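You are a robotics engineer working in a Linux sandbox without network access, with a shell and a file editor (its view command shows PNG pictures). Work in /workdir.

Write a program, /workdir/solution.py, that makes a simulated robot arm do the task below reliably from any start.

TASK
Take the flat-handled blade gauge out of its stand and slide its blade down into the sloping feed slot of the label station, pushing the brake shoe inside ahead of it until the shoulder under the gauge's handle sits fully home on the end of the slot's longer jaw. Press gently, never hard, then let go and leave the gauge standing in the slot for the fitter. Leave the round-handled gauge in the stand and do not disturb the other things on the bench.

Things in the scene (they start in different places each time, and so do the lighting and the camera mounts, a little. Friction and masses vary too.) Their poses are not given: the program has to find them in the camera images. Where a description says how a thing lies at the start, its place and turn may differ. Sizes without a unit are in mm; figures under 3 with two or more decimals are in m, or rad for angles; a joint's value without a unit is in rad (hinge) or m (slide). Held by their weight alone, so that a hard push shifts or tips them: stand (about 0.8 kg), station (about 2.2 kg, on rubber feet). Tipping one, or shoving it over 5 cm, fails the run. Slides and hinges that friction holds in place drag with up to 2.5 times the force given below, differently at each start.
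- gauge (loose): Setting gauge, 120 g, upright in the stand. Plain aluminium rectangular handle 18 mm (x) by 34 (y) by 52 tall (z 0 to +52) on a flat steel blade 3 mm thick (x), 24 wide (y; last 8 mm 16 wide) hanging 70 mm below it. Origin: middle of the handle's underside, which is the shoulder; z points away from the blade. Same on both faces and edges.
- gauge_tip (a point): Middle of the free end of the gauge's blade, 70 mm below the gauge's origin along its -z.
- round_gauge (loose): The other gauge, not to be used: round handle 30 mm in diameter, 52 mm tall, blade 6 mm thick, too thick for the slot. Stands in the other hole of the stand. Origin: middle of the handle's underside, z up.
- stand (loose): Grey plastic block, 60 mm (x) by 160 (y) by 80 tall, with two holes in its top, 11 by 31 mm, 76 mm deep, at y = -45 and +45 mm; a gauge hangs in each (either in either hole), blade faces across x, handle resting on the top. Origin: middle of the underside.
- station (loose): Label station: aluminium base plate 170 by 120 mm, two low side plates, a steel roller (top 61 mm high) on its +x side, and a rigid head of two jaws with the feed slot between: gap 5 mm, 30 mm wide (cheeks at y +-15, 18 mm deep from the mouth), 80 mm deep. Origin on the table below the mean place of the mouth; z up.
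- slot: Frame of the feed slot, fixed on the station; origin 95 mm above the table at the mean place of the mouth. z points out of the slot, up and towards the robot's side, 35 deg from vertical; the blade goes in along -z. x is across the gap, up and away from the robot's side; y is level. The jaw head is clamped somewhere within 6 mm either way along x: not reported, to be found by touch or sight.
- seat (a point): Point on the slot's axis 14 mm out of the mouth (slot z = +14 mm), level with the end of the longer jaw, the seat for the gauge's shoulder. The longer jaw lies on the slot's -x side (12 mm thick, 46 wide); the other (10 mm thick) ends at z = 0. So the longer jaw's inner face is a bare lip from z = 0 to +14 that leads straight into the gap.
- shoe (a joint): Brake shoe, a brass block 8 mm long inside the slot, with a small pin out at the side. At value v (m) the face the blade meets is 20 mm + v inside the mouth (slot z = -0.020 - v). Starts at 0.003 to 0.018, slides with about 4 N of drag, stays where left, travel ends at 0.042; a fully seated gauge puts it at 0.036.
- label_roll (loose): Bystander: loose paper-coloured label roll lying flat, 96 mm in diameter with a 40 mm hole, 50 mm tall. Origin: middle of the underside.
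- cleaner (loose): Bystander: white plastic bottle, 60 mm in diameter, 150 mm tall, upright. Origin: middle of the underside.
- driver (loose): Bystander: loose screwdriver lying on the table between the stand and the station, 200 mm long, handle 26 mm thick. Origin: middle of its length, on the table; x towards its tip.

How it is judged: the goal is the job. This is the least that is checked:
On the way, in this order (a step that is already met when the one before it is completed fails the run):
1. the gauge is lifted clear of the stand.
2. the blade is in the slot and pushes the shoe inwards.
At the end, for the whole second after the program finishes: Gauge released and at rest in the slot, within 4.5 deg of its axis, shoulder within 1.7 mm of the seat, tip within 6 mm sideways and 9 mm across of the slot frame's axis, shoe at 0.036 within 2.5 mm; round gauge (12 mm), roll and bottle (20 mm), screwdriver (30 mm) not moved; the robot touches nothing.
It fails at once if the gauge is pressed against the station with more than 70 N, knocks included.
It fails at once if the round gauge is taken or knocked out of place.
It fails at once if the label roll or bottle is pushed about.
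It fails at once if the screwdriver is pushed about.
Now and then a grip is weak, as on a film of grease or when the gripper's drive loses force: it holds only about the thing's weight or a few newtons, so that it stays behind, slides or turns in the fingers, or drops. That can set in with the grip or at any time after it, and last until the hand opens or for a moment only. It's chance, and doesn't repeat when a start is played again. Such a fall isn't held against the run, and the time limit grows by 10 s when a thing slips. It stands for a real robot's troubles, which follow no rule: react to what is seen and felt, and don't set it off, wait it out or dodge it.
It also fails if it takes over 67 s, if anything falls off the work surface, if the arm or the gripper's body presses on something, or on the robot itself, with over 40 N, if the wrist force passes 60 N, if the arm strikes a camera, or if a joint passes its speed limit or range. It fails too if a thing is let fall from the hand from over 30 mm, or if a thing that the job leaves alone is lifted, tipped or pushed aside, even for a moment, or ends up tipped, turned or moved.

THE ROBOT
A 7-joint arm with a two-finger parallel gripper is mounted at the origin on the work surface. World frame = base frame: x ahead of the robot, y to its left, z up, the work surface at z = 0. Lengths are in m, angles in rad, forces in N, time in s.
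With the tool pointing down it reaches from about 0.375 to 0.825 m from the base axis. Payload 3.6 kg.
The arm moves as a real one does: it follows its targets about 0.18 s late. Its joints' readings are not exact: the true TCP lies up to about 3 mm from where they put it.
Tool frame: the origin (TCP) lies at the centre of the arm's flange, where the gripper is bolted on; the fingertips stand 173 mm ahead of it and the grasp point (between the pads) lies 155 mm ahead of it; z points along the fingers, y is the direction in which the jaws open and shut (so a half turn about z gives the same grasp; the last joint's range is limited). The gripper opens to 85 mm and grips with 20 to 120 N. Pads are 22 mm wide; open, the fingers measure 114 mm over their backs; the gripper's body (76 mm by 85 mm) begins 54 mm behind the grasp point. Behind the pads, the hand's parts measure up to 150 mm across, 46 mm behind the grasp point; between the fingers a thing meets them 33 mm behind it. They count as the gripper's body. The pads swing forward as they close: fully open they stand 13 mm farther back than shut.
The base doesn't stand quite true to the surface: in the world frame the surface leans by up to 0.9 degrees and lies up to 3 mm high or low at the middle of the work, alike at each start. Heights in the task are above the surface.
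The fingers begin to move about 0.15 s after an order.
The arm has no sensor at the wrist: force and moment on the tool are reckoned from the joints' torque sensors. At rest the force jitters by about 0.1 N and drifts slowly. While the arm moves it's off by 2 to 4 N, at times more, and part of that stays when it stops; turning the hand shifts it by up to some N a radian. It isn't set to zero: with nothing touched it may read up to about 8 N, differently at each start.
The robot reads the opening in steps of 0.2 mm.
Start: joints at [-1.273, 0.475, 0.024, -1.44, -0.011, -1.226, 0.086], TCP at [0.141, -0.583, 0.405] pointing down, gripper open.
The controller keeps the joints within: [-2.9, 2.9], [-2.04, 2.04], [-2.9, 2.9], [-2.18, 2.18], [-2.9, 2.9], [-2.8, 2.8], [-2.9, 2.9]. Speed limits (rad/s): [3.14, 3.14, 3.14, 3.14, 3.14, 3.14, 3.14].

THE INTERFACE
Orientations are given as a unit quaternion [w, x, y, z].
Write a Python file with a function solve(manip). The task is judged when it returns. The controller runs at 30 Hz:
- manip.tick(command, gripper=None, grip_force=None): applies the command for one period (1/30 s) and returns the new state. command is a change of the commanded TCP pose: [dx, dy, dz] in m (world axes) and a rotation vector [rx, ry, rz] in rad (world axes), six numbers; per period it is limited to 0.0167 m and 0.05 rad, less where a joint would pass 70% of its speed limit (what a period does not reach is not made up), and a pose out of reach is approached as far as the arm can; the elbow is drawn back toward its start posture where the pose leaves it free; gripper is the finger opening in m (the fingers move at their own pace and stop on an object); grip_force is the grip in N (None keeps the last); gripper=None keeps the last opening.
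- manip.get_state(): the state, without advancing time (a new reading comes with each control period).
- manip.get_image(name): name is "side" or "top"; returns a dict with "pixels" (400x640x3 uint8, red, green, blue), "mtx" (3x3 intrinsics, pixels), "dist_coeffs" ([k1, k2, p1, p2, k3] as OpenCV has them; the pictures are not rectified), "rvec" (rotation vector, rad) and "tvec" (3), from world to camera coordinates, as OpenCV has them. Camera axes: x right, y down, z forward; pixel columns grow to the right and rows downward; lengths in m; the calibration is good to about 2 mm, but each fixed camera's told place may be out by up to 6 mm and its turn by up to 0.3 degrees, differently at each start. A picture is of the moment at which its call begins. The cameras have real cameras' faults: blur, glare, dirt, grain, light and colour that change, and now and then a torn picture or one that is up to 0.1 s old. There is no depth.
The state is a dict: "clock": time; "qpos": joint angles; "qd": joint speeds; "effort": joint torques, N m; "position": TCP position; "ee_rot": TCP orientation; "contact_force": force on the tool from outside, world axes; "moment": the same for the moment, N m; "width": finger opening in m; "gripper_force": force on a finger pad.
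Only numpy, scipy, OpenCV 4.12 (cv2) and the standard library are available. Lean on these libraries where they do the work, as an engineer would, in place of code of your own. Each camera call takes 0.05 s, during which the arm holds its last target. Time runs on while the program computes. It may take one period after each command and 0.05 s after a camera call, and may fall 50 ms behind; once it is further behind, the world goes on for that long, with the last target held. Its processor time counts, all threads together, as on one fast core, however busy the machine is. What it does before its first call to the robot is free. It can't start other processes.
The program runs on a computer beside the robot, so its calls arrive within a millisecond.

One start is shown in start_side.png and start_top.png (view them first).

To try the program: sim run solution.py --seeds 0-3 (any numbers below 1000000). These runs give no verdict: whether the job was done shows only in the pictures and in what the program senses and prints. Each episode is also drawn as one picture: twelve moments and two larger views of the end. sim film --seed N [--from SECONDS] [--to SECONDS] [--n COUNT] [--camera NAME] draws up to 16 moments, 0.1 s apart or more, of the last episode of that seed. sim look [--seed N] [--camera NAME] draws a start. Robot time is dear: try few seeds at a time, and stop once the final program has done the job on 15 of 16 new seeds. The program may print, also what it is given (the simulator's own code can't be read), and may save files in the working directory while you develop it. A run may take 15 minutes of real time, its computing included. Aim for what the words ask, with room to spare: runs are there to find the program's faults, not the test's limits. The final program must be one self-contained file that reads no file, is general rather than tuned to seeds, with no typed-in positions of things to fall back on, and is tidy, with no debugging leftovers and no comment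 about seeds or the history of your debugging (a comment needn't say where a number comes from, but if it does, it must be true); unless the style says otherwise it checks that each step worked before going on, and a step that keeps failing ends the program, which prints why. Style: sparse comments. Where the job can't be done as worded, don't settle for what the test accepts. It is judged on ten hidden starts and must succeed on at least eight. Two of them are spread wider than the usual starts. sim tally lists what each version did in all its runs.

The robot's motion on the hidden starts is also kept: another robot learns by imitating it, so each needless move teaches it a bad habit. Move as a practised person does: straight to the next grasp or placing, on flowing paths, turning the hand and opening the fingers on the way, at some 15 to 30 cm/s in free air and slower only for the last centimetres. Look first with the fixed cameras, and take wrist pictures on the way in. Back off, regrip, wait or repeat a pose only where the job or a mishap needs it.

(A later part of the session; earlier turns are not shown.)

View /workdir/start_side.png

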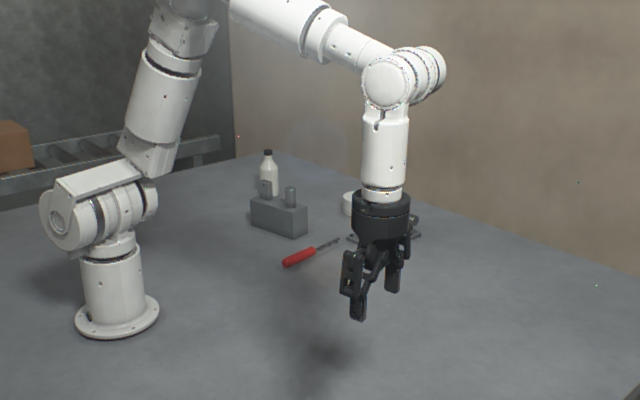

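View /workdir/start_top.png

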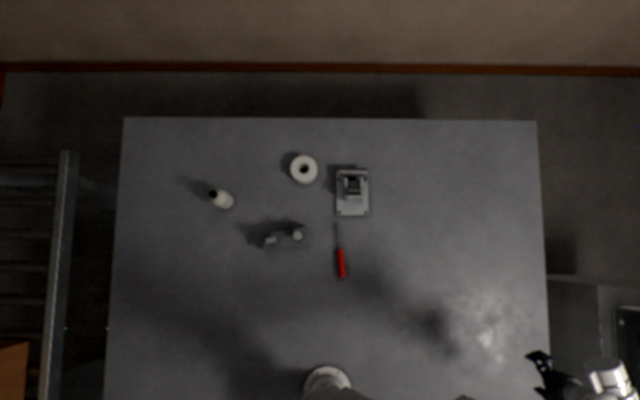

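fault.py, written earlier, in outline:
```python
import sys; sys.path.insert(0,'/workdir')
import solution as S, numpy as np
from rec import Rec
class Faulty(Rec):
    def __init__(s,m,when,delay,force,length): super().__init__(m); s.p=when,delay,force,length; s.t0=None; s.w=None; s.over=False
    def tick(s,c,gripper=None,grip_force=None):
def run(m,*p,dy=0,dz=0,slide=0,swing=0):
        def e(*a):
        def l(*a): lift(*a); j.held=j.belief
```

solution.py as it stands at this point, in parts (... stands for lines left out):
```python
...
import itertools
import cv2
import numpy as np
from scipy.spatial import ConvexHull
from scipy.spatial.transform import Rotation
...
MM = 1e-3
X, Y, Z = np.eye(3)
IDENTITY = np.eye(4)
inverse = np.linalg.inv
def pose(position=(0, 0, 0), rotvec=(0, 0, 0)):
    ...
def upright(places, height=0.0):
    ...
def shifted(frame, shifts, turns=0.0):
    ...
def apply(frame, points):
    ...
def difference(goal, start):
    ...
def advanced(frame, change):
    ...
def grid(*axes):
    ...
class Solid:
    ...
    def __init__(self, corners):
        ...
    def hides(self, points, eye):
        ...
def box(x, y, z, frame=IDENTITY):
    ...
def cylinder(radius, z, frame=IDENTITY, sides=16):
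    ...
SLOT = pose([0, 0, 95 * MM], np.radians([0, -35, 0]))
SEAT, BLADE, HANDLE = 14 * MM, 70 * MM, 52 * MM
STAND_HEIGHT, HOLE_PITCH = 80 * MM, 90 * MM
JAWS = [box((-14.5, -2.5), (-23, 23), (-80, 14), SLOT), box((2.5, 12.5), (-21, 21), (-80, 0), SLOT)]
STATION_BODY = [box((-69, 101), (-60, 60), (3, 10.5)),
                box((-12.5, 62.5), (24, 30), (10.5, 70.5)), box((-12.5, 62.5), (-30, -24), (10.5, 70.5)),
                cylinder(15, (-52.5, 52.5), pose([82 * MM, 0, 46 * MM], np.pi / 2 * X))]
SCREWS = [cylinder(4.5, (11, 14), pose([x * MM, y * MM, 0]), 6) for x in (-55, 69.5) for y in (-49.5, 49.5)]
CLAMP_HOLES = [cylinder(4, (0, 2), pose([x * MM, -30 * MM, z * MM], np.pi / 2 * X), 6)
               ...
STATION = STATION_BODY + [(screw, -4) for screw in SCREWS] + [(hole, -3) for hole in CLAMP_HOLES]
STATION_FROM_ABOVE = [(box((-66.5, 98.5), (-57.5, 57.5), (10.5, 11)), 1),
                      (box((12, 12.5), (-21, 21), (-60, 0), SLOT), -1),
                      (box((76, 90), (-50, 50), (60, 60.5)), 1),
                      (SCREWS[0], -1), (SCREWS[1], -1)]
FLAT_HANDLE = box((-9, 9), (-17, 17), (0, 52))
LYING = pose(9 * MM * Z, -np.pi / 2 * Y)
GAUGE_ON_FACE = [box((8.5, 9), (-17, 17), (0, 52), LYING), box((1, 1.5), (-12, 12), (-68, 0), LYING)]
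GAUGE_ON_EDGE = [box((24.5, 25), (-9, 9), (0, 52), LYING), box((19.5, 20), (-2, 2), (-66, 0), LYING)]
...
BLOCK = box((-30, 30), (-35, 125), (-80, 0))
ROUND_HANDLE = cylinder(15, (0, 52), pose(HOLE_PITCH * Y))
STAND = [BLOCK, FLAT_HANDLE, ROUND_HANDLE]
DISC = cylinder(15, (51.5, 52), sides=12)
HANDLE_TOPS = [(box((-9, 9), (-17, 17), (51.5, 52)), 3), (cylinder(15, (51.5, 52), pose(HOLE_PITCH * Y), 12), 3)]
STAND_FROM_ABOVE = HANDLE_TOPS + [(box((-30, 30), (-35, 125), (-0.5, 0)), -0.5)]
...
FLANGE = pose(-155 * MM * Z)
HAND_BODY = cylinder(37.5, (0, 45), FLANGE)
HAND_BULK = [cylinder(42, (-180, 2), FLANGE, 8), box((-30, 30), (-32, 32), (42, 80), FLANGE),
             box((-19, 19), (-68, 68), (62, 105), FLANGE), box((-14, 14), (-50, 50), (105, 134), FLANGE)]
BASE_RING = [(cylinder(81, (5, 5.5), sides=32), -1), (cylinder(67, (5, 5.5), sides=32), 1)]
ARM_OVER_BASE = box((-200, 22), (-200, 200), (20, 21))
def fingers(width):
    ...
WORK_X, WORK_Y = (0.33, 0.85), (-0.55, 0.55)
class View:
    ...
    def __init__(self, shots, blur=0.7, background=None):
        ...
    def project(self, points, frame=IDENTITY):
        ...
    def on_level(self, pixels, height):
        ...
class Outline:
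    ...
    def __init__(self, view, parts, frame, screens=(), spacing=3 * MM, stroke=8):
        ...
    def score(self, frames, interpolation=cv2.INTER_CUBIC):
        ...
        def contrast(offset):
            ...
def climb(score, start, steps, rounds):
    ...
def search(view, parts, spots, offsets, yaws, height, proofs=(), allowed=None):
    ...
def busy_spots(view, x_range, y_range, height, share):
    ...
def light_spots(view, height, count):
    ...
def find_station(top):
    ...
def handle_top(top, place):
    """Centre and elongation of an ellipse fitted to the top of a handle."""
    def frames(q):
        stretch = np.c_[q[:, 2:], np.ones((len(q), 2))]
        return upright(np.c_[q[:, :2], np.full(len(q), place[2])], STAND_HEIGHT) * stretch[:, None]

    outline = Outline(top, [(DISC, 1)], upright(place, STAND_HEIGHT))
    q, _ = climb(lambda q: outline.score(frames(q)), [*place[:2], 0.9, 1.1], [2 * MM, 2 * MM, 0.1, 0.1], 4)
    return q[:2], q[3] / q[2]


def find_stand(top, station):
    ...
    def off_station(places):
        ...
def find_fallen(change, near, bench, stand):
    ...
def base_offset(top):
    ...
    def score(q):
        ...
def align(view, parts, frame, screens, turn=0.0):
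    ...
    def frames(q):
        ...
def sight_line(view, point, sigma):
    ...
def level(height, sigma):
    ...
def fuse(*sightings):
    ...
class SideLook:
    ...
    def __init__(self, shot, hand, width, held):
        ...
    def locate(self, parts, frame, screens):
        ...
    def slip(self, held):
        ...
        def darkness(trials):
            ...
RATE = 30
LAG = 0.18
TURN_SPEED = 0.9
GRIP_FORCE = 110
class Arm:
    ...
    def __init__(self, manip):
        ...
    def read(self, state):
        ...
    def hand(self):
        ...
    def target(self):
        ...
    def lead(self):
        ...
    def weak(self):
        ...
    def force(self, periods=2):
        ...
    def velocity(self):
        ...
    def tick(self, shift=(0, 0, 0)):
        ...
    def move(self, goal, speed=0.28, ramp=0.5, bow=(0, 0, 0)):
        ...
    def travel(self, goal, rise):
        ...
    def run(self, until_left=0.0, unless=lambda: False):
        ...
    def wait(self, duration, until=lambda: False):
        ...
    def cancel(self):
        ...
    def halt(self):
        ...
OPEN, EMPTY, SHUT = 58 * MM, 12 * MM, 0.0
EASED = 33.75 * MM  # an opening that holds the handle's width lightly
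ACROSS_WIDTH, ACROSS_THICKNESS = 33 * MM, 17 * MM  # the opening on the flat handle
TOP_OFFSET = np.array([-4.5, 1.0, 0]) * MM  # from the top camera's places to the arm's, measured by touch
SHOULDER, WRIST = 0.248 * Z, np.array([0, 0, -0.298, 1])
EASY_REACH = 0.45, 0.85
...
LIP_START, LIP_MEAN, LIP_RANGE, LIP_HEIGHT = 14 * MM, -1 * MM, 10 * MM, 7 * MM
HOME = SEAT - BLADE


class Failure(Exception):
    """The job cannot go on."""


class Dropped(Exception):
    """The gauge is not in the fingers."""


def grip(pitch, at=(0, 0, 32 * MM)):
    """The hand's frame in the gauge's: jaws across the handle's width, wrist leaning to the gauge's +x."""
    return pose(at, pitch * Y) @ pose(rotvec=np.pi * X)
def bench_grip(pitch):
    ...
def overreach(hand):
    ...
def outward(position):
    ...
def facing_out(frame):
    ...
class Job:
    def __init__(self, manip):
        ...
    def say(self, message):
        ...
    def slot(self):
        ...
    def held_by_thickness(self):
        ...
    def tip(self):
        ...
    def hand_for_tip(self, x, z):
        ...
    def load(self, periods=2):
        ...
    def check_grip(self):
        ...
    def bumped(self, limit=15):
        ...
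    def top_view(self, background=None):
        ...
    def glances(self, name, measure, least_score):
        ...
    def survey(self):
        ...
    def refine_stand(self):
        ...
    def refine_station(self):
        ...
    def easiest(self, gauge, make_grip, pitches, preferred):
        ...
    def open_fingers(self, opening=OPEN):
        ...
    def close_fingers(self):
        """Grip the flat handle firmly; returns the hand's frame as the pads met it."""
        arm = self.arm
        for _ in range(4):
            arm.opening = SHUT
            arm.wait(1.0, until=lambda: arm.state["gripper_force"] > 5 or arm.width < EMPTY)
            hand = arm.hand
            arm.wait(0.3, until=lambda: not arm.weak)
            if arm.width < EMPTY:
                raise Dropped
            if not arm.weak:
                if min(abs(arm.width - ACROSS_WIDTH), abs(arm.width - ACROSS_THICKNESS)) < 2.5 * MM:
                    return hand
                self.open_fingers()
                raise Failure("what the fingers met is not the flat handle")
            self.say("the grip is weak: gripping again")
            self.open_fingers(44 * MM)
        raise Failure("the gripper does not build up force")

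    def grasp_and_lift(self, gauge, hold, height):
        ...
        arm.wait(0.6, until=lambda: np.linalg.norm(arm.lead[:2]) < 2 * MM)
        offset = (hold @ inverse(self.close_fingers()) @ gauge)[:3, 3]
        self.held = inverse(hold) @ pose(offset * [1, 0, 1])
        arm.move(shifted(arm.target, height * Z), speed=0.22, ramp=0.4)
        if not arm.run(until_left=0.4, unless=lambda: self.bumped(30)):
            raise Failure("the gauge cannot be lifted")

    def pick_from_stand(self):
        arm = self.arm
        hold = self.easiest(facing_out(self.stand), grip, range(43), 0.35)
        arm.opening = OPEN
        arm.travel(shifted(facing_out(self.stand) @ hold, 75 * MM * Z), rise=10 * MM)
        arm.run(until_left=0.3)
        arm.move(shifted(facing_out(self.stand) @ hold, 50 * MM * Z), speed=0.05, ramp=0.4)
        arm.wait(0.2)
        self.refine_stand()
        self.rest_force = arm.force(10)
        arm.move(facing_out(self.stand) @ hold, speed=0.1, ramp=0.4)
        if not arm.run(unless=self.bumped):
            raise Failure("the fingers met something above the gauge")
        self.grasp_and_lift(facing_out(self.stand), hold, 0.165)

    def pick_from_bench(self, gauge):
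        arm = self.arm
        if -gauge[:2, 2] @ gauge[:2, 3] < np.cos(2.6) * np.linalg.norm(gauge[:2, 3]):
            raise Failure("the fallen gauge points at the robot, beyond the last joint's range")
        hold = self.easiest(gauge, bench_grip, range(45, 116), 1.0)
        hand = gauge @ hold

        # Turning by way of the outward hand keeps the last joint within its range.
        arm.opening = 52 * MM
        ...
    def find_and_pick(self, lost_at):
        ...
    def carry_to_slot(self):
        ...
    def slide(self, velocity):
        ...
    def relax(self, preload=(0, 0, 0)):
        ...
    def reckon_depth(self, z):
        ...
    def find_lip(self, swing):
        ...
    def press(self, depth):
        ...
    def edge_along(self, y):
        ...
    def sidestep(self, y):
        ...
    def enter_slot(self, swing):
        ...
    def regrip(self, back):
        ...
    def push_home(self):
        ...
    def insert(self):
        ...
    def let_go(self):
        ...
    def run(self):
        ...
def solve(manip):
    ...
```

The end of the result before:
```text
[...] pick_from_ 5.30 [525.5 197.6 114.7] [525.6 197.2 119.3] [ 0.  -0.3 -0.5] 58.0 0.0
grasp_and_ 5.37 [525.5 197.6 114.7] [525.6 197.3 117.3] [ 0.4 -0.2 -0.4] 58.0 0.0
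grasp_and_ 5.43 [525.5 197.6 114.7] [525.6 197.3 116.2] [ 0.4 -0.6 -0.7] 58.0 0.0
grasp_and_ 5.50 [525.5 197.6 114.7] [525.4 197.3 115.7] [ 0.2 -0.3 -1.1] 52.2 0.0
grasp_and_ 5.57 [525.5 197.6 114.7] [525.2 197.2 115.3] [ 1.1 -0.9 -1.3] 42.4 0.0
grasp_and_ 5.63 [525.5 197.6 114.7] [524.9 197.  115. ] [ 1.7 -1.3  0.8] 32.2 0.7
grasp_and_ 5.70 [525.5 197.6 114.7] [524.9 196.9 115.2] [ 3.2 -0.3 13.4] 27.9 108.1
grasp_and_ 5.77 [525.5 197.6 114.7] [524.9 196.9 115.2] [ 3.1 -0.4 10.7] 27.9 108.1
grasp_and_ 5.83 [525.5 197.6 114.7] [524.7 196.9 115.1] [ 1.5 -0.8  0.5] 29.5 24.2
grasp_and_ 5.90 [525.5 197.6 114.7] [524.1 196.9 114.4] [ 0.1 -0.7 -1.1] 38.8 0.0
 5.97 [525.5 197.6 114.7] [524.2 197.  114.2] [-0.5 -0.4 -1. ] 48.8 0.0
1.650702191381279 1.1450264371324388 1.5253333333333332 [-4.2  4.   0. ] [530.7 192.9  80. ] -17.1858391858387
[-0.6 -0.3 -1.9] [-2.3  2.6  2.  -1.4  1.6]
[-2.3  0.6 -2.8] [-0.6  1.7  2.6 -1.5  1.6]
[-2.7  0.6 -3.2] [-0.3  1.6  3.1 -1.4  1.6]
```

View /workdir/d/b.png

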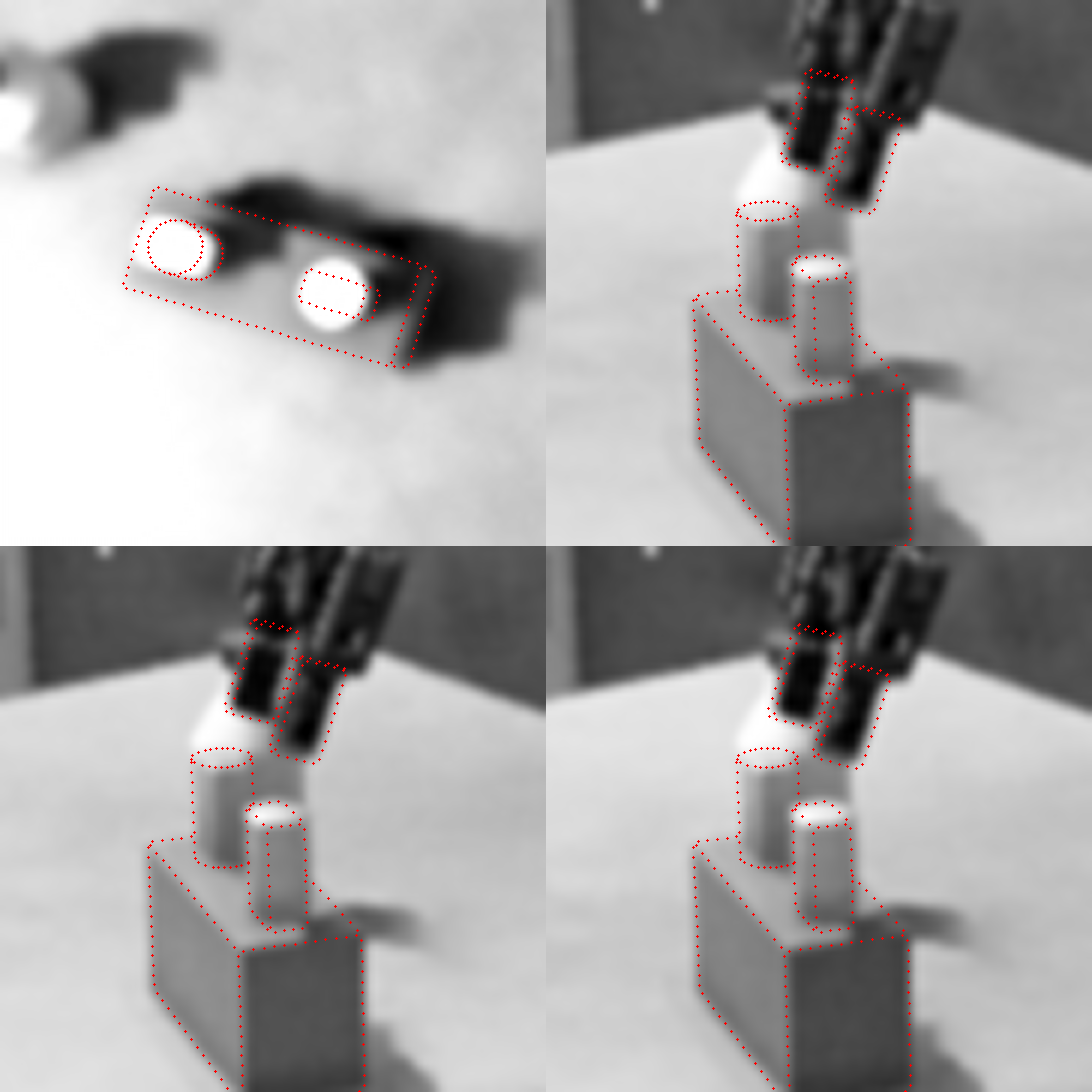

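```bash
cd /workdir && ls -t t*.py | head -30; grep -l look_ *.py; cat $(grep -l look_ *.py | tail -2); ls pics | grep -c look_
```

```text
t32.py
t30.py
t22.py
t31.py
t16.py
t21.py
t4.py
t20.py
t19.py
t18.py
t17.py
t15.py
t14.py
t13.py
t12.py
t11.py
t10.py
t9.py
t8.py
t7.py
t6.py
t5.py
t3.py
t2.py
t1.py
146
```

```bash
cd /workdir && grep -n "look" t*.py | head; cat t21.py t20.py t19.py | head -90; ls pics | grep look_ | tr '\n' ' '; ls d | tr '\n' ' '
```

```text
t19.py:8:  look=lambda x,h=None:SideLook(x[3],tcp(x[2])@inverse(FLANGE),x[2]['width'],h)
t19.py:9:  L=look(g(['hover'])[-1],held); out=f'{i} gain {L.gauge_in_hand(held)[1]:.2f} |'
t19.py:13:  P=look(g(['','pre'])[-1]); pres=[]
t19.py:17:  O=look(g(['open'])[-1]); left=N.get('left',N['seat']@held); st=O.locate(STATION,d['f'],[(JAWS,d['f']),(GAUGE,left)])[0]
t20.py:24:  look=lambda x,h=None:SideLook(x[3],tcp(x[2])@inverse(FLANGE),x[2]['width'],h)
t20.py:25:  L=look(g(['hover'])[-1],held); B=View([g(['','pre'])[-1][3]])
from dev import *
import vis,sys
sh=load(0)[2][0][3]; orig=vis.search; out=[]
def spy(view,marks,spots,offsets,yaws,height,proofs=(),allowed=None):
    p,s=orig(view,marks,spots,offsets,yaws,height,proofs,allowed)
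    c=lambda q:apply(upright(q),np.array([[0,.045 if height else 0,0]]))[...,0,:2]
    p2,s2=orig(view,marks,spots,offsets,yaws,height,proofs,lambda q:(np.linalg.norm(c(q)-c(p),axis=1)>.02)&(allowed(q) if allowed else True))
    d=np.linalg.norm(c(p2)-c(p)); out.append((round(s2/s if d>.008 else 0,2),i,'stand' if height else 'station',round(s,2),round(d,3),p.round(3).tolist())); return p,s
vis.search=spy
for i in range(100+int(sys.argv[1]),240,4):
    top=View([{**sh,'pixels':cv2.imread(f'd/top{i}.png')[...,::-1].copy()}],.6)
    T,s=find_station(top); find_stand(top,T)
for o in out: print(*o)
from t14 import *
keys.update({8:'599215',9:'610317',10:'577905',11:'598388',12:'601032',13:'598674'})
def setgrey(v,g):
    v.grey=g.astype(np.float32); v.gradient=cv2.merge([cv2.Scharr(v.grey,-1,*d,scale=1/32) for d in((1,0),(0,1))])
def fit(L,held,grey):
    pivot=pose(inverse(held)[2,3]*Z)
    in_hand=lambda q:held@pivot@pose(q[...,:1]*X+q[...,1:2]*Z,q[...,2:]*Y)@inverse(pivot)
    T=L.hand@held; eye=apply(inverse(T),L.view.eye[None])[0]; a=np.cross(eye,Z); a/=np.linalg.norm(a)
    half=abs(a[1])*.012+abs(a[0])*.0015+.006
    zs=np.arange(-68,-20,6)*MM; ys=np.array([-5,5])*MM
    ins=np.array([[0,y,z] for z in zs for y in ys]); left=np.array([z*Z+a*half for z in zs]); right=np.array([z*Z-a*half for z in zs]); end=np.array([[0,y,z] for z in(-.075,-.08,-.085) for y in ys])
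    P=np.vstack([ins,left,right,end]); n=len(zs)
    def score(q):
        g=cv2.remap(grey,*L.view.project(P,L.hand@in_hand(q)),cv2.INTER_LINEAR)
        i=g[:,:2*n].reshape(-1,n,2).mean(2); c=np.minimum(g[:,2*n:3*n],g[:,3*n:4*n])-i; e=g[:,4*n:].mean(1)-i[:,:3].mean(1)
        return np.tanh(c/.2).mean(1)+np.tanh(e/.2)*.5-(q[:,0]/.02)**2*.3
    near=grid(np.arange(-4,5,2)*MM,np.arange(-4,5,2)*MM,[-.02,0,.02]); s0=score(near).max()
    far=grid(np.arange(-6,7,3)*MM,np.arange(-36,13,2)*MM,np.arange(-.6,.61,.025)); s=score(far); return in_hand(far[s.argmax()]),s.max()-s0,s0
for mode in ('plain','ratio'):
 for i,key in keys.items():
  o=pickle.load(open(f'd/r_{key}.pkl','rb')); N=o['notes']; held=inverse(N['G'])
  if i<8: held=held@pose((inverse(N['pick']@held)@N['g'])[:3,3]*[1,0,1])
  g=lambda tag:[x for x in o['im'] if x[0]=='side' and x[1] in tag]
  look=lambda x,h=None:SideLook(x[3],tcp(x[2])@inverse(FLANGE),x[2]['width'],h)
  L=look(g(['hover'])[-1],held); B=View([g(['','pre'])[-1][3]])
  grey=np.log(L.view.grey+15)-(np.log(B.grey+15) if mode=='ratio' else 0)
  m,gain,s0=fit(L,held,grey); out=f'{i:2} gain {gain:.2f} s0 {s0:.2f} |'
  for dz,th in ((0,0),(.012,0),(.025,0),(0,.15),(.01,-.3)):
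    h=held@pose(.032*Z)@pose(dz*Z,th*Y)@pose(-.032*Z); t=time.process_time(); m,gain,_=fit(L,h,grey); t=time.process_time()-t
    e=(inverse(held)@m@pose(-.07*Z))[:3,3]*1e3+[0,0,70]; out+=f' {gain:.2f} ({e[0]:.0f},{e[2]:.0f},{np.degrees(difference(inverse(held)@m,np.eye(4))[4]):.0f})'.ljust(20)
  print(out,round(t,3))
from t14 import *
D=pickle.load(open('d/D.pkl','rb'))
keys.update({8:'599215',9:'610317',10:'577905',11:'598388',12:'601032',13:'598674'})
for i,key in keys.items():
  d=D[i]; o=pickle.load(open(f'd/r_{key}.pkl','rb')); N=o['notes']; held=inverse(N['G'])
  if i<8: held=held@pose((inverse(N['pick']@held)@N['g'])[:3,3]*[1,0,1])
  g=lambda tag:[x for x in o['im'] if x[0]=='side' and x[1] in tag]
  look=lambda x,h=None:SideLook(x[3],tcp(x[2])@inverse(FLANGE),x[2]['width'],h)
  L=look(g(['hover'])[-1],held); out=f'{i} gain {L.gauge_in_hand(held)[1]:.2f} |'
  for dz,th in((.012,0),(.025,0),(0,.15),(.01,-.3)):
    h=held@pose(.032*Z)@pose(dz*Z,th*Y)@pose(-.032*Z); t=time.process_time(); m,gain=L.gauge_in_hand(h); t=time.process_time()-t
    e=(inverse(held)@m@pose(-.07*Z))[:3,3]*1e3+[0,0,70]; out+=f' {gain:.2f} ({e[0]:.0f},{e[2]:.0f},{np.degrees(difference(inverse(held)@m,np.eye(4))[4]):.0f})'
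  P=look(g(['','pre'])[-1]); pres=[]
  for l in (P,L):
    sd=l.locate([BLOCK,ROUND_HANDLE],d['g'])[0]; pres.append(l.locate([GRIP_HANDLE],sd,[([ROUND_HANDLE],sd),(STATION_BODY,d['f'])],reach=.004)[1])
  out+=f' | present {pres[0]:.2f} absent {pres[1]:.2f} t{t:.3f}'
  O=look(g(['open'])[-1]); left=N.get('left',N['seat']@held); st=O.locate(STATION,d['f'],[(JAWS,d['f']),(GAUGE,left)])[0]
  r,s=O.gauge_along(left,[(JAWS,st)],np.arange(-10,50)*MM); r0,s0=O.gauge_along(left,[(JAWS,st)],np.arange(-4,5)*MM); _,s1=O.gauge_along(left@pose(-.015*Z),[(JAWS,st)],np.arange(-4,5)*MM); _,s2=L.gauge_along(left,[(JAWS,st)],np.arange(-4,5)*MM)
  print(out,f'| rise {r*1e3:.0f} {s:.2f} {s0:.2f} off15 {s1:.2f} empty {s2:.2f}')
look_1.png look_10.png look_100.png look_101.png look_102.png look_103.png look_104.png look_105.png look_106.png look_107.png look_108.png look_109.png look_11.png look_110.png look_111.png look_112.png look_113.png look_114.png look_115.png look_116.png look_117.png look_118.png look_119.png look_12.png look_120.png look_121.png look_122.png look_123.png look_124.png look_125.png look_126.png look_127.png look_128.png look_129.png look_13.png look_130.png look_131.png look_132.png look_133.png look_134.png look_135.png look_136.png look_137.png look_138.png look_139.png look_14.png look_140.png look_141.png look_142.png look_143.png look_144.png look_145.png look_146.png look_147.png look_15.png look_16.png look_17.png look_18.png look_19.png look_2.png look_20.png look_21.png look_22.png look_23.png look_24.png look_25.png look_26.png look_27.png look_28.png look_29.png look_30.png look_31.png look_32.png look_33.png look_34.png look_35.png look_36.png look_37.png look_38.png look_39.png look_4.png look_40.png look_41.png look_42.png look_43.png look_44.png look_45.png look_46.png look_47.png look_48.png look_49.png look_5.png look_50.png look_51.png look_52.png look_53.png look_54.png look_55.png look_56.png look_57.png look_58.png look_59.png look_6.png look_60.png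 look_61.png look_62.png look_63.png look_64.png look_65.png look_66.png look_67.png look_68.png look_69.png look_7.png look_70.png look_71.png look_72.png look_73.png look_74.png look_75.png look_76.png look_77.png look_78.png look_79.png look_8.png look_80.png look_81.png look_82.png look_83.png look_84.png look_85.png look_86.png look_87.png look_88.png look_89.png look_9.png look_90.png look_91.png look_92.png look_93.png look_94.png look_95.png look_96.png look_97.png look_98.png look_99.png D.pkl P.npy Ra.pkl Rb.pkl Rc.pkl Rold.pkl a.png b.png b2.png c.png c0.pkl c1.pkl c2.pkl c3.pkl c4.pkl c5.pkl keep o0 o1 o2 o3 oa ob oc r_577905.pkl r_578358.pkl r_583008.pkl r_586519.pkl r_587848.pkl r_589208.pkl r_592040.pkl r_598388.pkl r_598567.pkl r_598674.pkl r_599215.pkl r_599527.pkl r_601032.pkl r_603697.pkl r_604496.pkl r_605328.pkl r_606159.pkl r_609811.pkl r_610317.pkl r_612225.pkl sa.png sb.png sc.png top100.png top101.png top102.png top103.png top104.png top105.png top106.png top107.png top108.png top109.png top110.png top111.png top112.png top113.png top114.png top115.png top116.png top117.png top118.png top119.png top120.png top121.png top122.png top123.png top124.png top125.png top126.png top127.png top128.png top129.png top130.png top131.png top132.png top133.png top134.png top135.png top136.png top137.png top138.png top139.png top140.png top141.png top142.png top143.png top144.png top145.png top146.png top147.png top148.png top149.png top150.png top151.png top152.png top153.png top154.png top155.png top156.png top157.png top158.png top159.png top160.png top161.png top162.png top163.png top164.png top165.png top166.png top167.png top168.png top169.png top170.png top171.png top172.png top173.png top174.png top175.png top176.png top177.png top178.png top179.png top180.png top181.png top182.png top183.png top184.png top185.png top186.png top187.png top188.png top189.png top190.png top191.png top192.png top193.png top194.png top195.png top196.png top197.png top198.png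 top199.png top200.png top201.png top202.png top203.png top204.png top205.png top206.png top207.png top208.png top209.png top210.png top211.png top212.png top213.png top214.png top215.png top216.png top217.png top218.png top219.png top220.png top221.png top222.png top223.png top224.png top225.png top226.png top227.png top228.png top229.png top230.png top231.png top232.png top233.png top234.png top235.png top236.png top237.png top238.png top239.png y1.pkl z0.png z1.png
```

```bash
cd /workdir && cat > t33.py <<'E'
from solution import *
import solution,pickle,glob,dev
from multiprocessing import Pool
sh=pickle.load(open('d/c0.pkl','rb'))['im'][0][3]
def shots(n):
    if n.endswith('png'): return [{**sh,'pixels':cv2.imread(n)[...,::-1].copy()}]
    return [x[3] for x in pickle.load(open(n,'rb'))['im'] if x[0]=='top'][:3]
names=sorted(glob.glob('d/r_*.pkl'))+[f'd/top{i}.png' for i in range(100,240)]
def burn(S,gain,blur):
    def f(p):
        l=(p/255.)**2.2; l=l+3*np.clip(l-.7,0,1)
        l=cv2.GaussianBlur(l*gain,(0,0),blur); return (l.clip(0,1)**(1/2.2)*255).astype(np.uint8)
    return [{**s,'pixels':f(s['pixels'])} for s in S]
def job(n):
    S=shots(n); out=[]
    for k,T in enumerate((S,burn(S,1.4,.7),burn(S,2.,.9))):
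        top=View(T,.5); st,s1=find_station(top); sd,s2,ob=find_stand(top,st); out.append((T,st,sd,s1,s2,ob))
    return out
if __name__=='__main__':
    R=dict(zip(names,Pool().map(job,names))); pickle.dump(R,open('d/R33.pkl','wb'))
    for k in range(3):
        for n,r in R.items():
            d=np.linalg.norm((r[k][2]-r[0][2])[:3,3]); ds=np.linalg.norm((r[k][1]-r[0][1])[:3,3])
            if d>.008 or ds>.008 or r[k][5]<1.25 or '612225' in n: print(k,n,round(d,3),round(ds,3),np.round(r[k][3:],2))
    r=R['d/r_612225.pkl'][0]; cv2.imwrite('d/b.png',np.vstack([cv2.resize(s['pixels'][110:270,140:460,::-1],None,fx=3,fy=3) for s in (r[0][0],R['d/top100.png'][2][0][0])]))
E
nproc; time python t33.py
```

View /workdir/d/b.png

```text
4
0 d/r_612225.pkl 0.0 0.0 [1.65 1.15 1.53]
0 d/top132.png 0.0 0.0 [1.74 1.33 1.02]
1 d/r_598388.pkl 0.014 0.004 [0.58 0.74 1.3 ]
1 d/r_610317.pkl 0.111 0.003 [0.8  0.59 1.64]
1 d/r_612225.pkl 0.015 0.004 [1.19 0.78 6.02]
1 d/top116.png 0.0 0.244 [0.4  1.48 1.61]
1 d/top118.png 0.045 0.001 [1.1  0.63 1.15]
1 d/top119.png 0.091 0.003 [1.09 1.   1.54]
1 d/top132.png 0.095 0.0 [1.59 0.96 3.02]
1 d/top168.png 0.001 0.163 [0.38 1.15 1.58]
1 d/top192.png 0.091 0.001 [1.5  0.99 1.31]
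1 d/top239.png 0.003 0.368 [0.24 0.6  1.11]
2 d/r_598388.pkl 0.356 0.27 [0.24 0.26 2.45]
2 d/r_610317.pkl 0.397 0.007 [0.41 0.44 1.07]
2 d/r_612225.pkl 0.018 0.004 [0.83 0.65 2.62]
2 d/top102.png 0.087 0.002 [1.36 0.93 1.81]
2 d/top105.png 0.001 0.008 [0.53 1.26 1.51]
2 d/top116.png 0.0 0.248 [0.23 0.81 1.47]
2 d/top118.png 0.349 0.001 [ 0.75  0.41 -3.68]
2 d/top119.png 0.091 0.003 [0.66 0.79 2.05]
2 d/top126.png 0.089 0.004 [0.75 0.81 1.09]
2 d/top132.png 0.043 0.002 [1.37 0.72 1.32]
2 d/top136.png 0.007 0.005 [0.84 1.01 1.04]
2 d/top154.png 0.087 0.001 [1.35 0.95 1.23]
2 d/top168.png 0.273 0.259 [0.32 0.2  1.76]
2 d/top179.png 0.087 0.002 [1.4  1.   1.55]
2 d/top192.png 0.09 0.003 [1.27 0.7  1.13]
2 d/top193.png 0.001 0.73 [0.5  1.8  1.63]
2 d/top199.png 0.089 0.001 [1.54 1.2  1.38]
2 d/top201.png 0.089 0.002 [1.17 1.04 1.46]
2 d/top204.png 0.001 0.009 [0.74 1.29 1.51]
2 d/top208.png 0.092 0.002 [1.15 0.75 3.21]
2 d/top214.png 0.088 0.002 [1.2  1.08 2.31]
2 d/top231.png 0.086 0.004 [1.05 1.01 1.58]
2 d/top239.png 0.018 0.381 [ 0.22  0.44 11.67]

real	0m36.555s
user	2m15.776s
sys	0m2.832s
```

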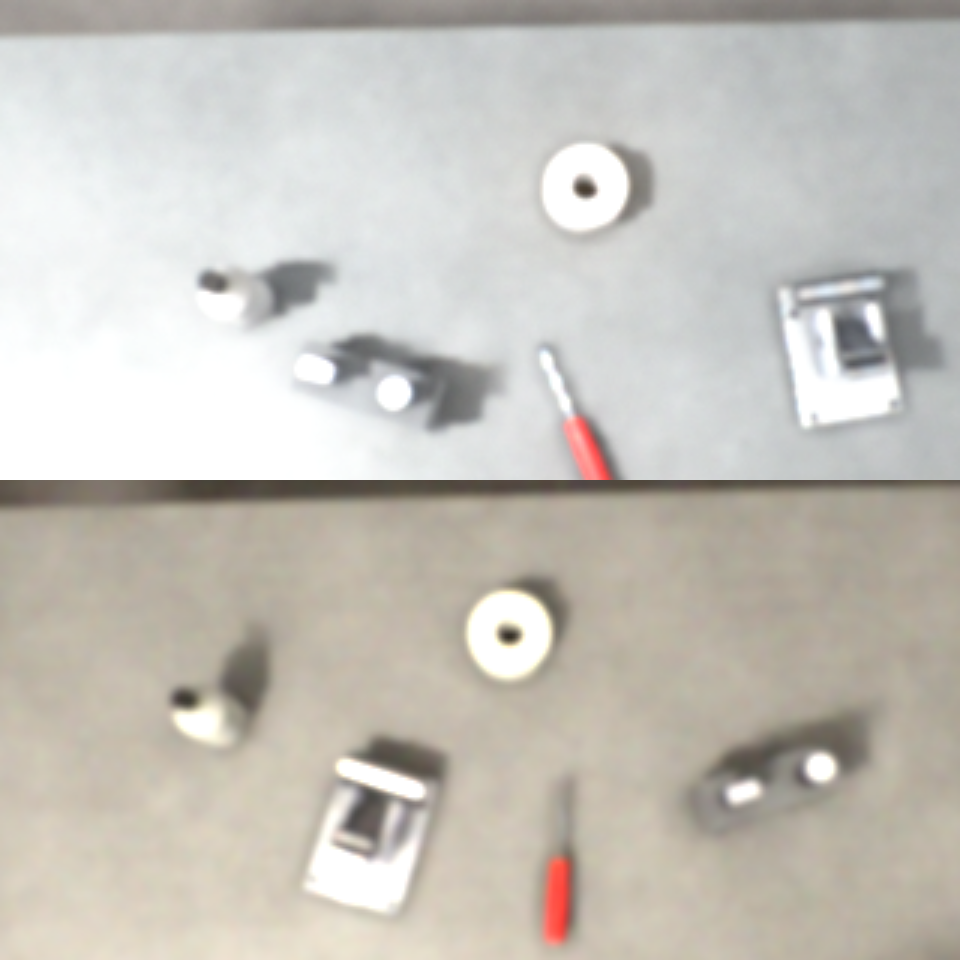

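```bash
cd /workdir && python - <<'E'
s=open('solution.py').read()
def rep(a,b):
    global s
    assert s.count(a)==1,(s.count(a),a)
    s=s.replace(a,b)
rep('''    q, _ = climb(lambda q: outline.score(frames(q)), [*place[:2], 0.9, 1.1], [2 * MM, 2 * MM, 0.1, 0.1], 4)
''','''    span = np.arange(-6, 7, 2) * MM
    trials = grid(place[0] + span, place[1] + span, np.arange(0.6, 1.5, 0.15), np.arange(0.9, 1.7, 0.15))
    start = trials[outline.score(frames(trials), cv2.INTER_LINEAR).argmax()]
    q, _ = climb(lambda q: outline.score(frames(q)), start, [MM, MM, 0.05, 0.05], 3)
''')
open('solution.py','w').write(s)
E
python t33.py
```

```text
0 d/r_612225.pkl 0.0 0.0 [1.65 1.15 1.51]
0 d/top239.png 0.0 0.0 [0.37 0.76 1.09]
1 d/r_598388.pkl 0.014 0.004 [0.58 0.74 1.3 ]
1 d/r_610317.pkl 0.11 0.003 [0.8  0.59 2.2 ]
1 d/r_612225.pkl 0.09 0.004 [1.19 0.78 2.49]
1 d/top116.png 0.0 0.244 [0.4  1.48 1.61]
1 d/top118.png 0.045 0.001 [1.1  0.63 1.05]
1 d/top132.png 0.088 0.0 [1.59 0.96 1.51]
1 d/top168.png 0.001 0.163 [0.38 1.15 1.58]
1 d/top239.png 0.08 0.368 [0.24 0.6  1.03]
2 d/r_598388.pkl 0.356 0.27 [0.24 0.26 2.45]
2 d/r_610317.pkl 0.452 0.007 [0.41 0.44 1.13]
2 d/r_612225.pkl 0.086 0.004 [0.83 0.65 2.06]
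2 d/top105.png 0.001 0.008 [0.53 1.26 1.51]
2 d/top116.png 0.0 0.248 [0.23 0.81 1.47]
2 d/top118.png 0.349 0.001 [0.75 0.41 6.9 ]
2 d/top119.png 0.091 0.003 [0.66 0.79 1.87]
2 d/top126.png 0.089 0.004 [0.75 0.81 1.09]
2 d/top132.png 0.037 0.002 [1.37 0.72 1.32]
2 d/top168.png 0.331 0.259 [0.32 0.2  1.6 ]
2 d/top193.png 0.001 0.73 [0.5  1.8  1.63]
2 d/top204.png 0.001 0.009 [0.74 1.29 1.51]
2 d/top208.png 0.092 0.002 [1.15 0.75 3.21]
2 d/top239.png 0.018 0.381 [0.22 0.44 5.35]
```

```bash
cd /workdir && python - <<'E'
s=open('solution.py').read()
def rep(a,b):
    global s
    assert s.count(a)==1,(s.count(a),a)
    s=s.replace(a,b)
rep('''class Dropped(Exception):''','''class WrongHandle(Failure):
    """The opening on what the fingers hold is not that of the flat handle."""


class Dropped(Exception):''')
rep('raise Failure("what the fingers met','raise WrongHandle("what the fingers met')
rep("    def pick_from_stand(self):","    def pick_from_stand(self, other_tried=False):")
rep('''        self.grasp_and_lift(facing_out(self.stand), hold, 0.165)
''','''        try:
            self.grasp_and_lift(facing_out(self.stand), hold, 0.165)
        except WrongHandle:
            if other_tried:
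                raise
            self.say("this handle is not the flat one: going to the other hole")
            self.stand = self.stand_from_top = self.stand_from_top @ pose(HOLE_PITCH * Y, np.pi * Z)
            arm.move(shifted(arm.target, 75 * MM * Z), speed=0.18, ramp=0.4)
            arm.run(until_left=0.15)
            self.pick_from_stand(other_tried=True)
''')
open('solution.py','w').write(s)
E
cat > fs.py <<'E'
import sys; sys.path.insert(0,'/workdir')
import fault,solution as S,numpy as np
f=S.find_stand
def g(*a):
    T,s,o=f(*a); return T@S.pose(S.HOLE_PITCH*S.Y,np.pi*S.Z),s,o
S.find_stand=g
def solve(m): fault.run(m,None,0,0,0)
E
sim run solution.py --seeds 37; sim run fs.py --seeds 38; sim tally | tail -3
```

```text
seed 37: ran (17.59 s, 0.21 s of it while the program computed)
  peaks (forces smoothed over 0.04 s; joint_speed as a share of its limit): {'wrist_N': 17.87, 'joint_speed': 0.3}
  printed:
     15.0 s  seated with 18 N, +1.6 mm from the expected depth
     16.3 s  done: the gauge stands in the slot
seed 37 drawn, picture: /workdir/pics/film_64_37.png
1 run
seed 38: ran (18.92 s, 0.25 s of it while the program computed)
  peaks (forces smoothed over 0.04 s; joint_speed as a share of its limit): {'wrist_N': 16.85, 'joint_speed': 0.32}
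  printed:
      5.3 s  this handle is not the flat one: going to the other hole
        find_lip [-3.  -0.5  6.9] [3.3 0.6 1.1] 109.0
        press [ -3.   -0.8 -55. ] [-2.6  0.1 20.6] 110.9
     16.3 s  seated with 21 N, +1.0 mm from the expected depth
     17.6 s  done: the gauge stands in the slot
    key 582448
seed 38 drawn, picture: /workdir/pics/film_65_38.png
1 run
version 18, solution.py: 11 runs, on seeds 30-40; peak wrist force 26 N, highest fall 0 mm, largest shift of a thing to be left alone 3 mm
version 19, solution.py as it stands: 1 runs, on seeds 37; peak wrist force 18 N, highest fall 0 mm, largest shift of a thing to be left alone 0 mm
version 20, fs.py: 1 runs, on seeds 38; peak wrist force 17 N, highest fall 0 mm, largest shift of a thing to be left alone 2 mm
```

```bash
cd /workdir && sim run solution.py --seeds 300-305 | grep -v drawn
```

```text
seed 300: ran (16.44 s, 0.23 s of it while the program computed)
  peaks (forces smoothed over 0.04 s; joint_speed as a share of its limit): {'wrist_N': 23.22, 'joint_speed': 0.32}
  printed:
     13.8 s  seated with 23 N, -1.8 mm from the expected depth
     15.1 s  done: the gauge stands in the slot
seed 301: ran (14.97 s, 0.22 s of it while the program computed)
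  peaks (forces smoothed over 0.04 s; joint_speed as a share of its limit): {'wrist_N': 17.06, 'joint_speed': 0.35}
  printed:
     12.3 s  seated with 18 N, +1.9 mm from the expected depth
     13.7 s  done: the gauge stands in the slot
seed 302: ran (16.52 s, 0.23 s of it while the program computed)
  peaks (forces smoothed over 0.04 s; joint_speed as a share of its limit): {'wrist_N': 17.39, 'joint_speed': 0.28}
  printed:
     13.9 s  seated with 18 N, -2.1 mm from the expected depth
     15.2 s  done: the gauge stands in the slot
seed 303: ran (17.13 s, 0.22 s of it while the program computed)
  peaks (forces smoothed over 0.04 s; joint_speed as a share of its limit): {'wrist_N': 19.65, 'joint_speed': 0.21}
  printed:
     14.5 s  seated with 20 N, -2.7 mm from the expected depth
     15.8 s  done: the gauge stands in the slot
seed 304: ran (15.26 s, 0.21 s of it while the program computed)
  peaks (forces smoothed over 0.04 s; joint_speed as a share of its limit): {'wrist_N': 19.24, 'joint_speed': 0.23}
  printed:
     12.6 s  seated with 19 N, -0.4 mm from the expected depth
     14.0 s  done: the gauge stands in the slot
seed 305: ran (16.57 s, 0.22 s of it while the program computed)
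  peaks (forces smoothed over 0.04 s; joint_speed as a share of its limit): {'wrist_N': 23.77, 'joint_speed': 0.3}
  printed:
     13.9 s  seated with 23 N, -0.6 mm from the expected depth
     15.3 s  done: the gauge stands in the slot
6 run
```

```bash
cd /workdir && sim run solution.py --seeds 306-310 | grep -v drawn
```

```text
seed 306: ran (16.83 s, 0.22 s of it while the program computed)
  peaks (forces smoothed over 0.04 s; joint_speed as a share of its limit): {'wrist_N': 19.86, 'joint_speed': 0.35}
  printed:
     14.2 s  seated with 21 N, +1.0 mm from the expected depth
     15.5 s  done: the gauge stands in the slot
seed 307: ran (15.26 s, 0.21 s of it while the program computed)
  peaks (forces smoothed over 0.04 s; joint_speed as a share of its limit): {'wrist_N': 18.24, 'joint_speed': 0.18}
  printed:
     12.6 s  seated with 19 N, +1.2 mm from the expected depth
     14.0 s  done: the gauge stands in the slot
seed 308: ran (15.97 s, 0.22 s of it while the program computed)
  peaks (forces smoothed over 0.04 s; joint_speed as a share of its limit): {'wrist_N': 24.2, 'joint_speed': 0.34}
  printed:
     13.3 s  seated with 24 N, -0.0 mm from the expected depth
     14.7 s  done: the gauge stands in the slot
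seed 309: ran (15.49 s, 0.21 s of it while the program computed)
  peaks (forces smoothed over 0.04 s; joint_speed as a share of its limit): {'wrist_N': 19.63, 'joint_speed': 0.4}
  printed:
     12.9 s  seated with 20 N, -1.2 mm from the expected depth
     14.2 s  done: the gauge stands in the slot
seed 310: ran (14.97 s, 0.23 s of it while the program computed)
  peaks (forces smoothed over 0.04 s; joint_speed as a share of its limit): {'wrist_N': 19.57, 'joint_speed': 0.25}
  printed:
     12.3 s  seated with 18 N, +0.9 mm from the expected depth
     13.7 s  done: the gauge stands in the slot
5 run
```

```bash
cd /workdir && sim run solution.py --seeds 311-315 | grep -v drawn; sim tally | tail -3; python - <<'E'
import cv2,glob,numpy as np
ims=[]
for s in range(300,316):
    im=cv2.imread(sorted(glob.glob(f'pics/film_*_{s}.png'))[-1])[675:,600:]
    c=cv2.resize(im[130:370,190:520],None,fx=1.45,fy=1.45,interpolation=cv2.INTER_CUBIC); cv2.putText(c,str(s),(4,18),0,.6,(0,255,255),2); ims.append(c)
cv2.imwrite('d/b.png',np.vstack([np.hstack(ims[i:i+4]) for i in range(0,16,4)]))
E
```

View /workdir/d/b.png

```text
seed 311: ran (14.63 s, 0.22 s of it while the program computed)
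  peaks (forces smoothed over 0.04 s; joint_speed as a share of its limit): {'wrist_N': 20.33, 'joint_speed': 0.22}
  printed:
     12.0 s  seated with 22 N, +0.3 mm from the expected depth
     13.3 s  done: the gauge stands in the slot
seed 312: ran (16.11 s, 0.19 s of it while the program computed)
  peaks (forces smoothed over 0.04 s; joint_speed as a share of its limit): {'wrist_N': 23.51, 'joint_speed': 0.33}
  printed:
     13.5 s  seated with 23 N, -4.2 mm from the expected depth
     14.8 s  done: the gauge stands in the slot
seed 313: ran (15.51 s, 0.23 s of it while the program computed)
  peaks (forces smoothed over 0.04 s; joint_speed as a share of its limit): {'wrist_N': 17.45, 'joint_speed': 0.3}
  printed:
     12.9 s  seated with 19 N, -0.2 mm from the expected depth
     14.2 s  done: the gauge stands in the slot
seed 314: ran (18.01 s, 0.23 s of it while the program computed)
  peaks (forces smoothed over 0.04 s; joint_speed as a share of its limit): {'wrist_N': 19.72, 'joint_speed': 0.33}
  printed:
     15.4 s  seated with 19 N, +1.0 mm from the expected depth
     16.7 s  done: the gauge stands in the slot
seed 315: ran (14.69 s, 0.21 s of it while the program computed)
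  peaks (forces smoothed over 0.04 s; joint_speed as a share of its limit): {'wrist_N': 21.36, 'joint_speed': 0.26}
  printed:
     12.1 s  seated with 21 N, +2.1 mm from the expected depth
     13.4 s  done: the gauge stands in the slot
5 run
version 18, solution.py: 11 runs, on seeds 30-40; peak wrist force 26 N, highest fall 0 mm, largest shift of a thing to be left alone 3 mm
version 19, solution.py as it stands: 17 runs, on seeds 37,300-315; peak wrist force 24 N, highest fall 0 mm, largest shift of a thing to be left alone 0 mm
version 20, fs.py: 1 runs, on seeds 38; peak wrist force 17 N, highest fall 0 mm, largest shift of a thing to be left alone 2 mm
```

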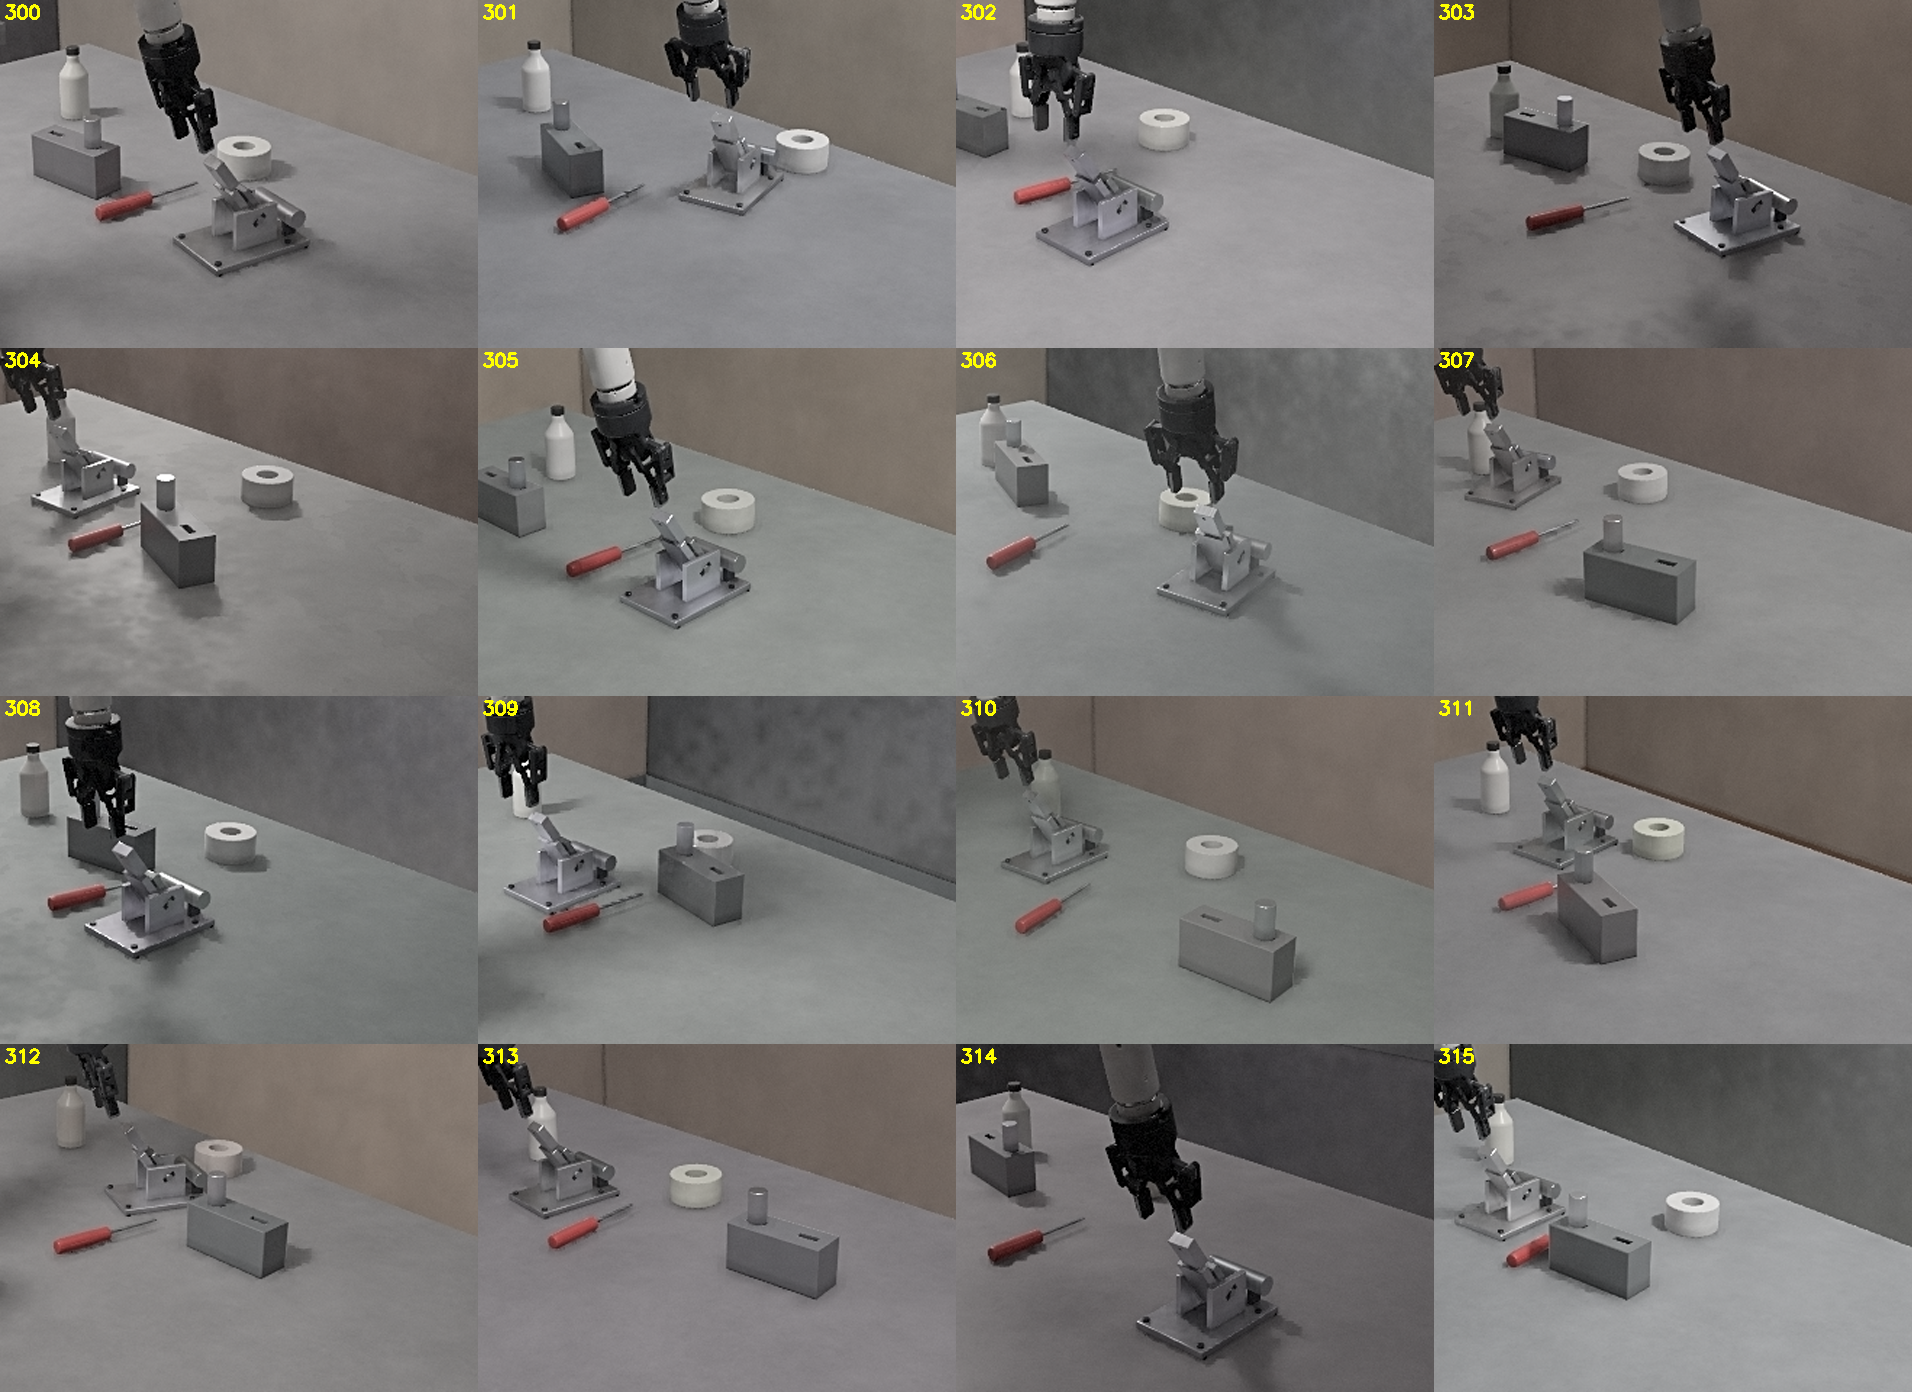

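```bash
cd /workdir && python -m pyflakes solution.py; grep -niE "seed|open\(|pickle|debug|todo" solution.py; grep -n "#" solution.py; awk 'length>120' solution.py; wc -l solution.py; for n in $(grep -oE "^(def |class )?[A-Za-z_]+" solution.py | sed 's/def //;s/class //' | sort -u); do [ $(grep -cw $n solution.py) -lt 2 ] && echo unused? $n; done
```

```text
22:# ---------------------------------------------------------------- geometry
98:# ---------------------------------------------------------------- models (solids in mm)
99:# A part of a model is a solid, or (solid, shade) if it is lighter (+) or darker (-) than its background;
100:# the size of the shade weights it. Sizes that the task does not give were measured in the pictures.
124:# The stand's frame is that of the flat gauge in it, with the round gauge on its +y side.
132:# The hand's frame is the tool frame moved to the grasp point.
147:# ---------------------------------------------------------------- vision
241:            # An edge may show as a step or as a line of highlight, so look to both sides of it.
438:# ---------------------------------------------------------------- motion
534:# ---------------------------------------------------------------- the job
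537:EASED = 33.75 * MM  # an opening that holds the handle's width lightly
538:ACROSS_WIDTH, ACROSS_THICKNESS = 33 * MM, 17 * MM  # the opening on the flat handle
539:TOP_OFFSET = np.array([-4.5, 1.0, 0]) * MM  # from the top camera's places to the arm's, measured by touch
542:# Places of the blade's tip in the slot's frame.
587:        self.held = None  # the gauge's frame in the hand's
620:    # -- looking
675:    # -- picking
749:        # Turning by way of the outward hand keeps the last joint within its range.
795:    # -- inserting
1007 solution.py
unused? cv
```

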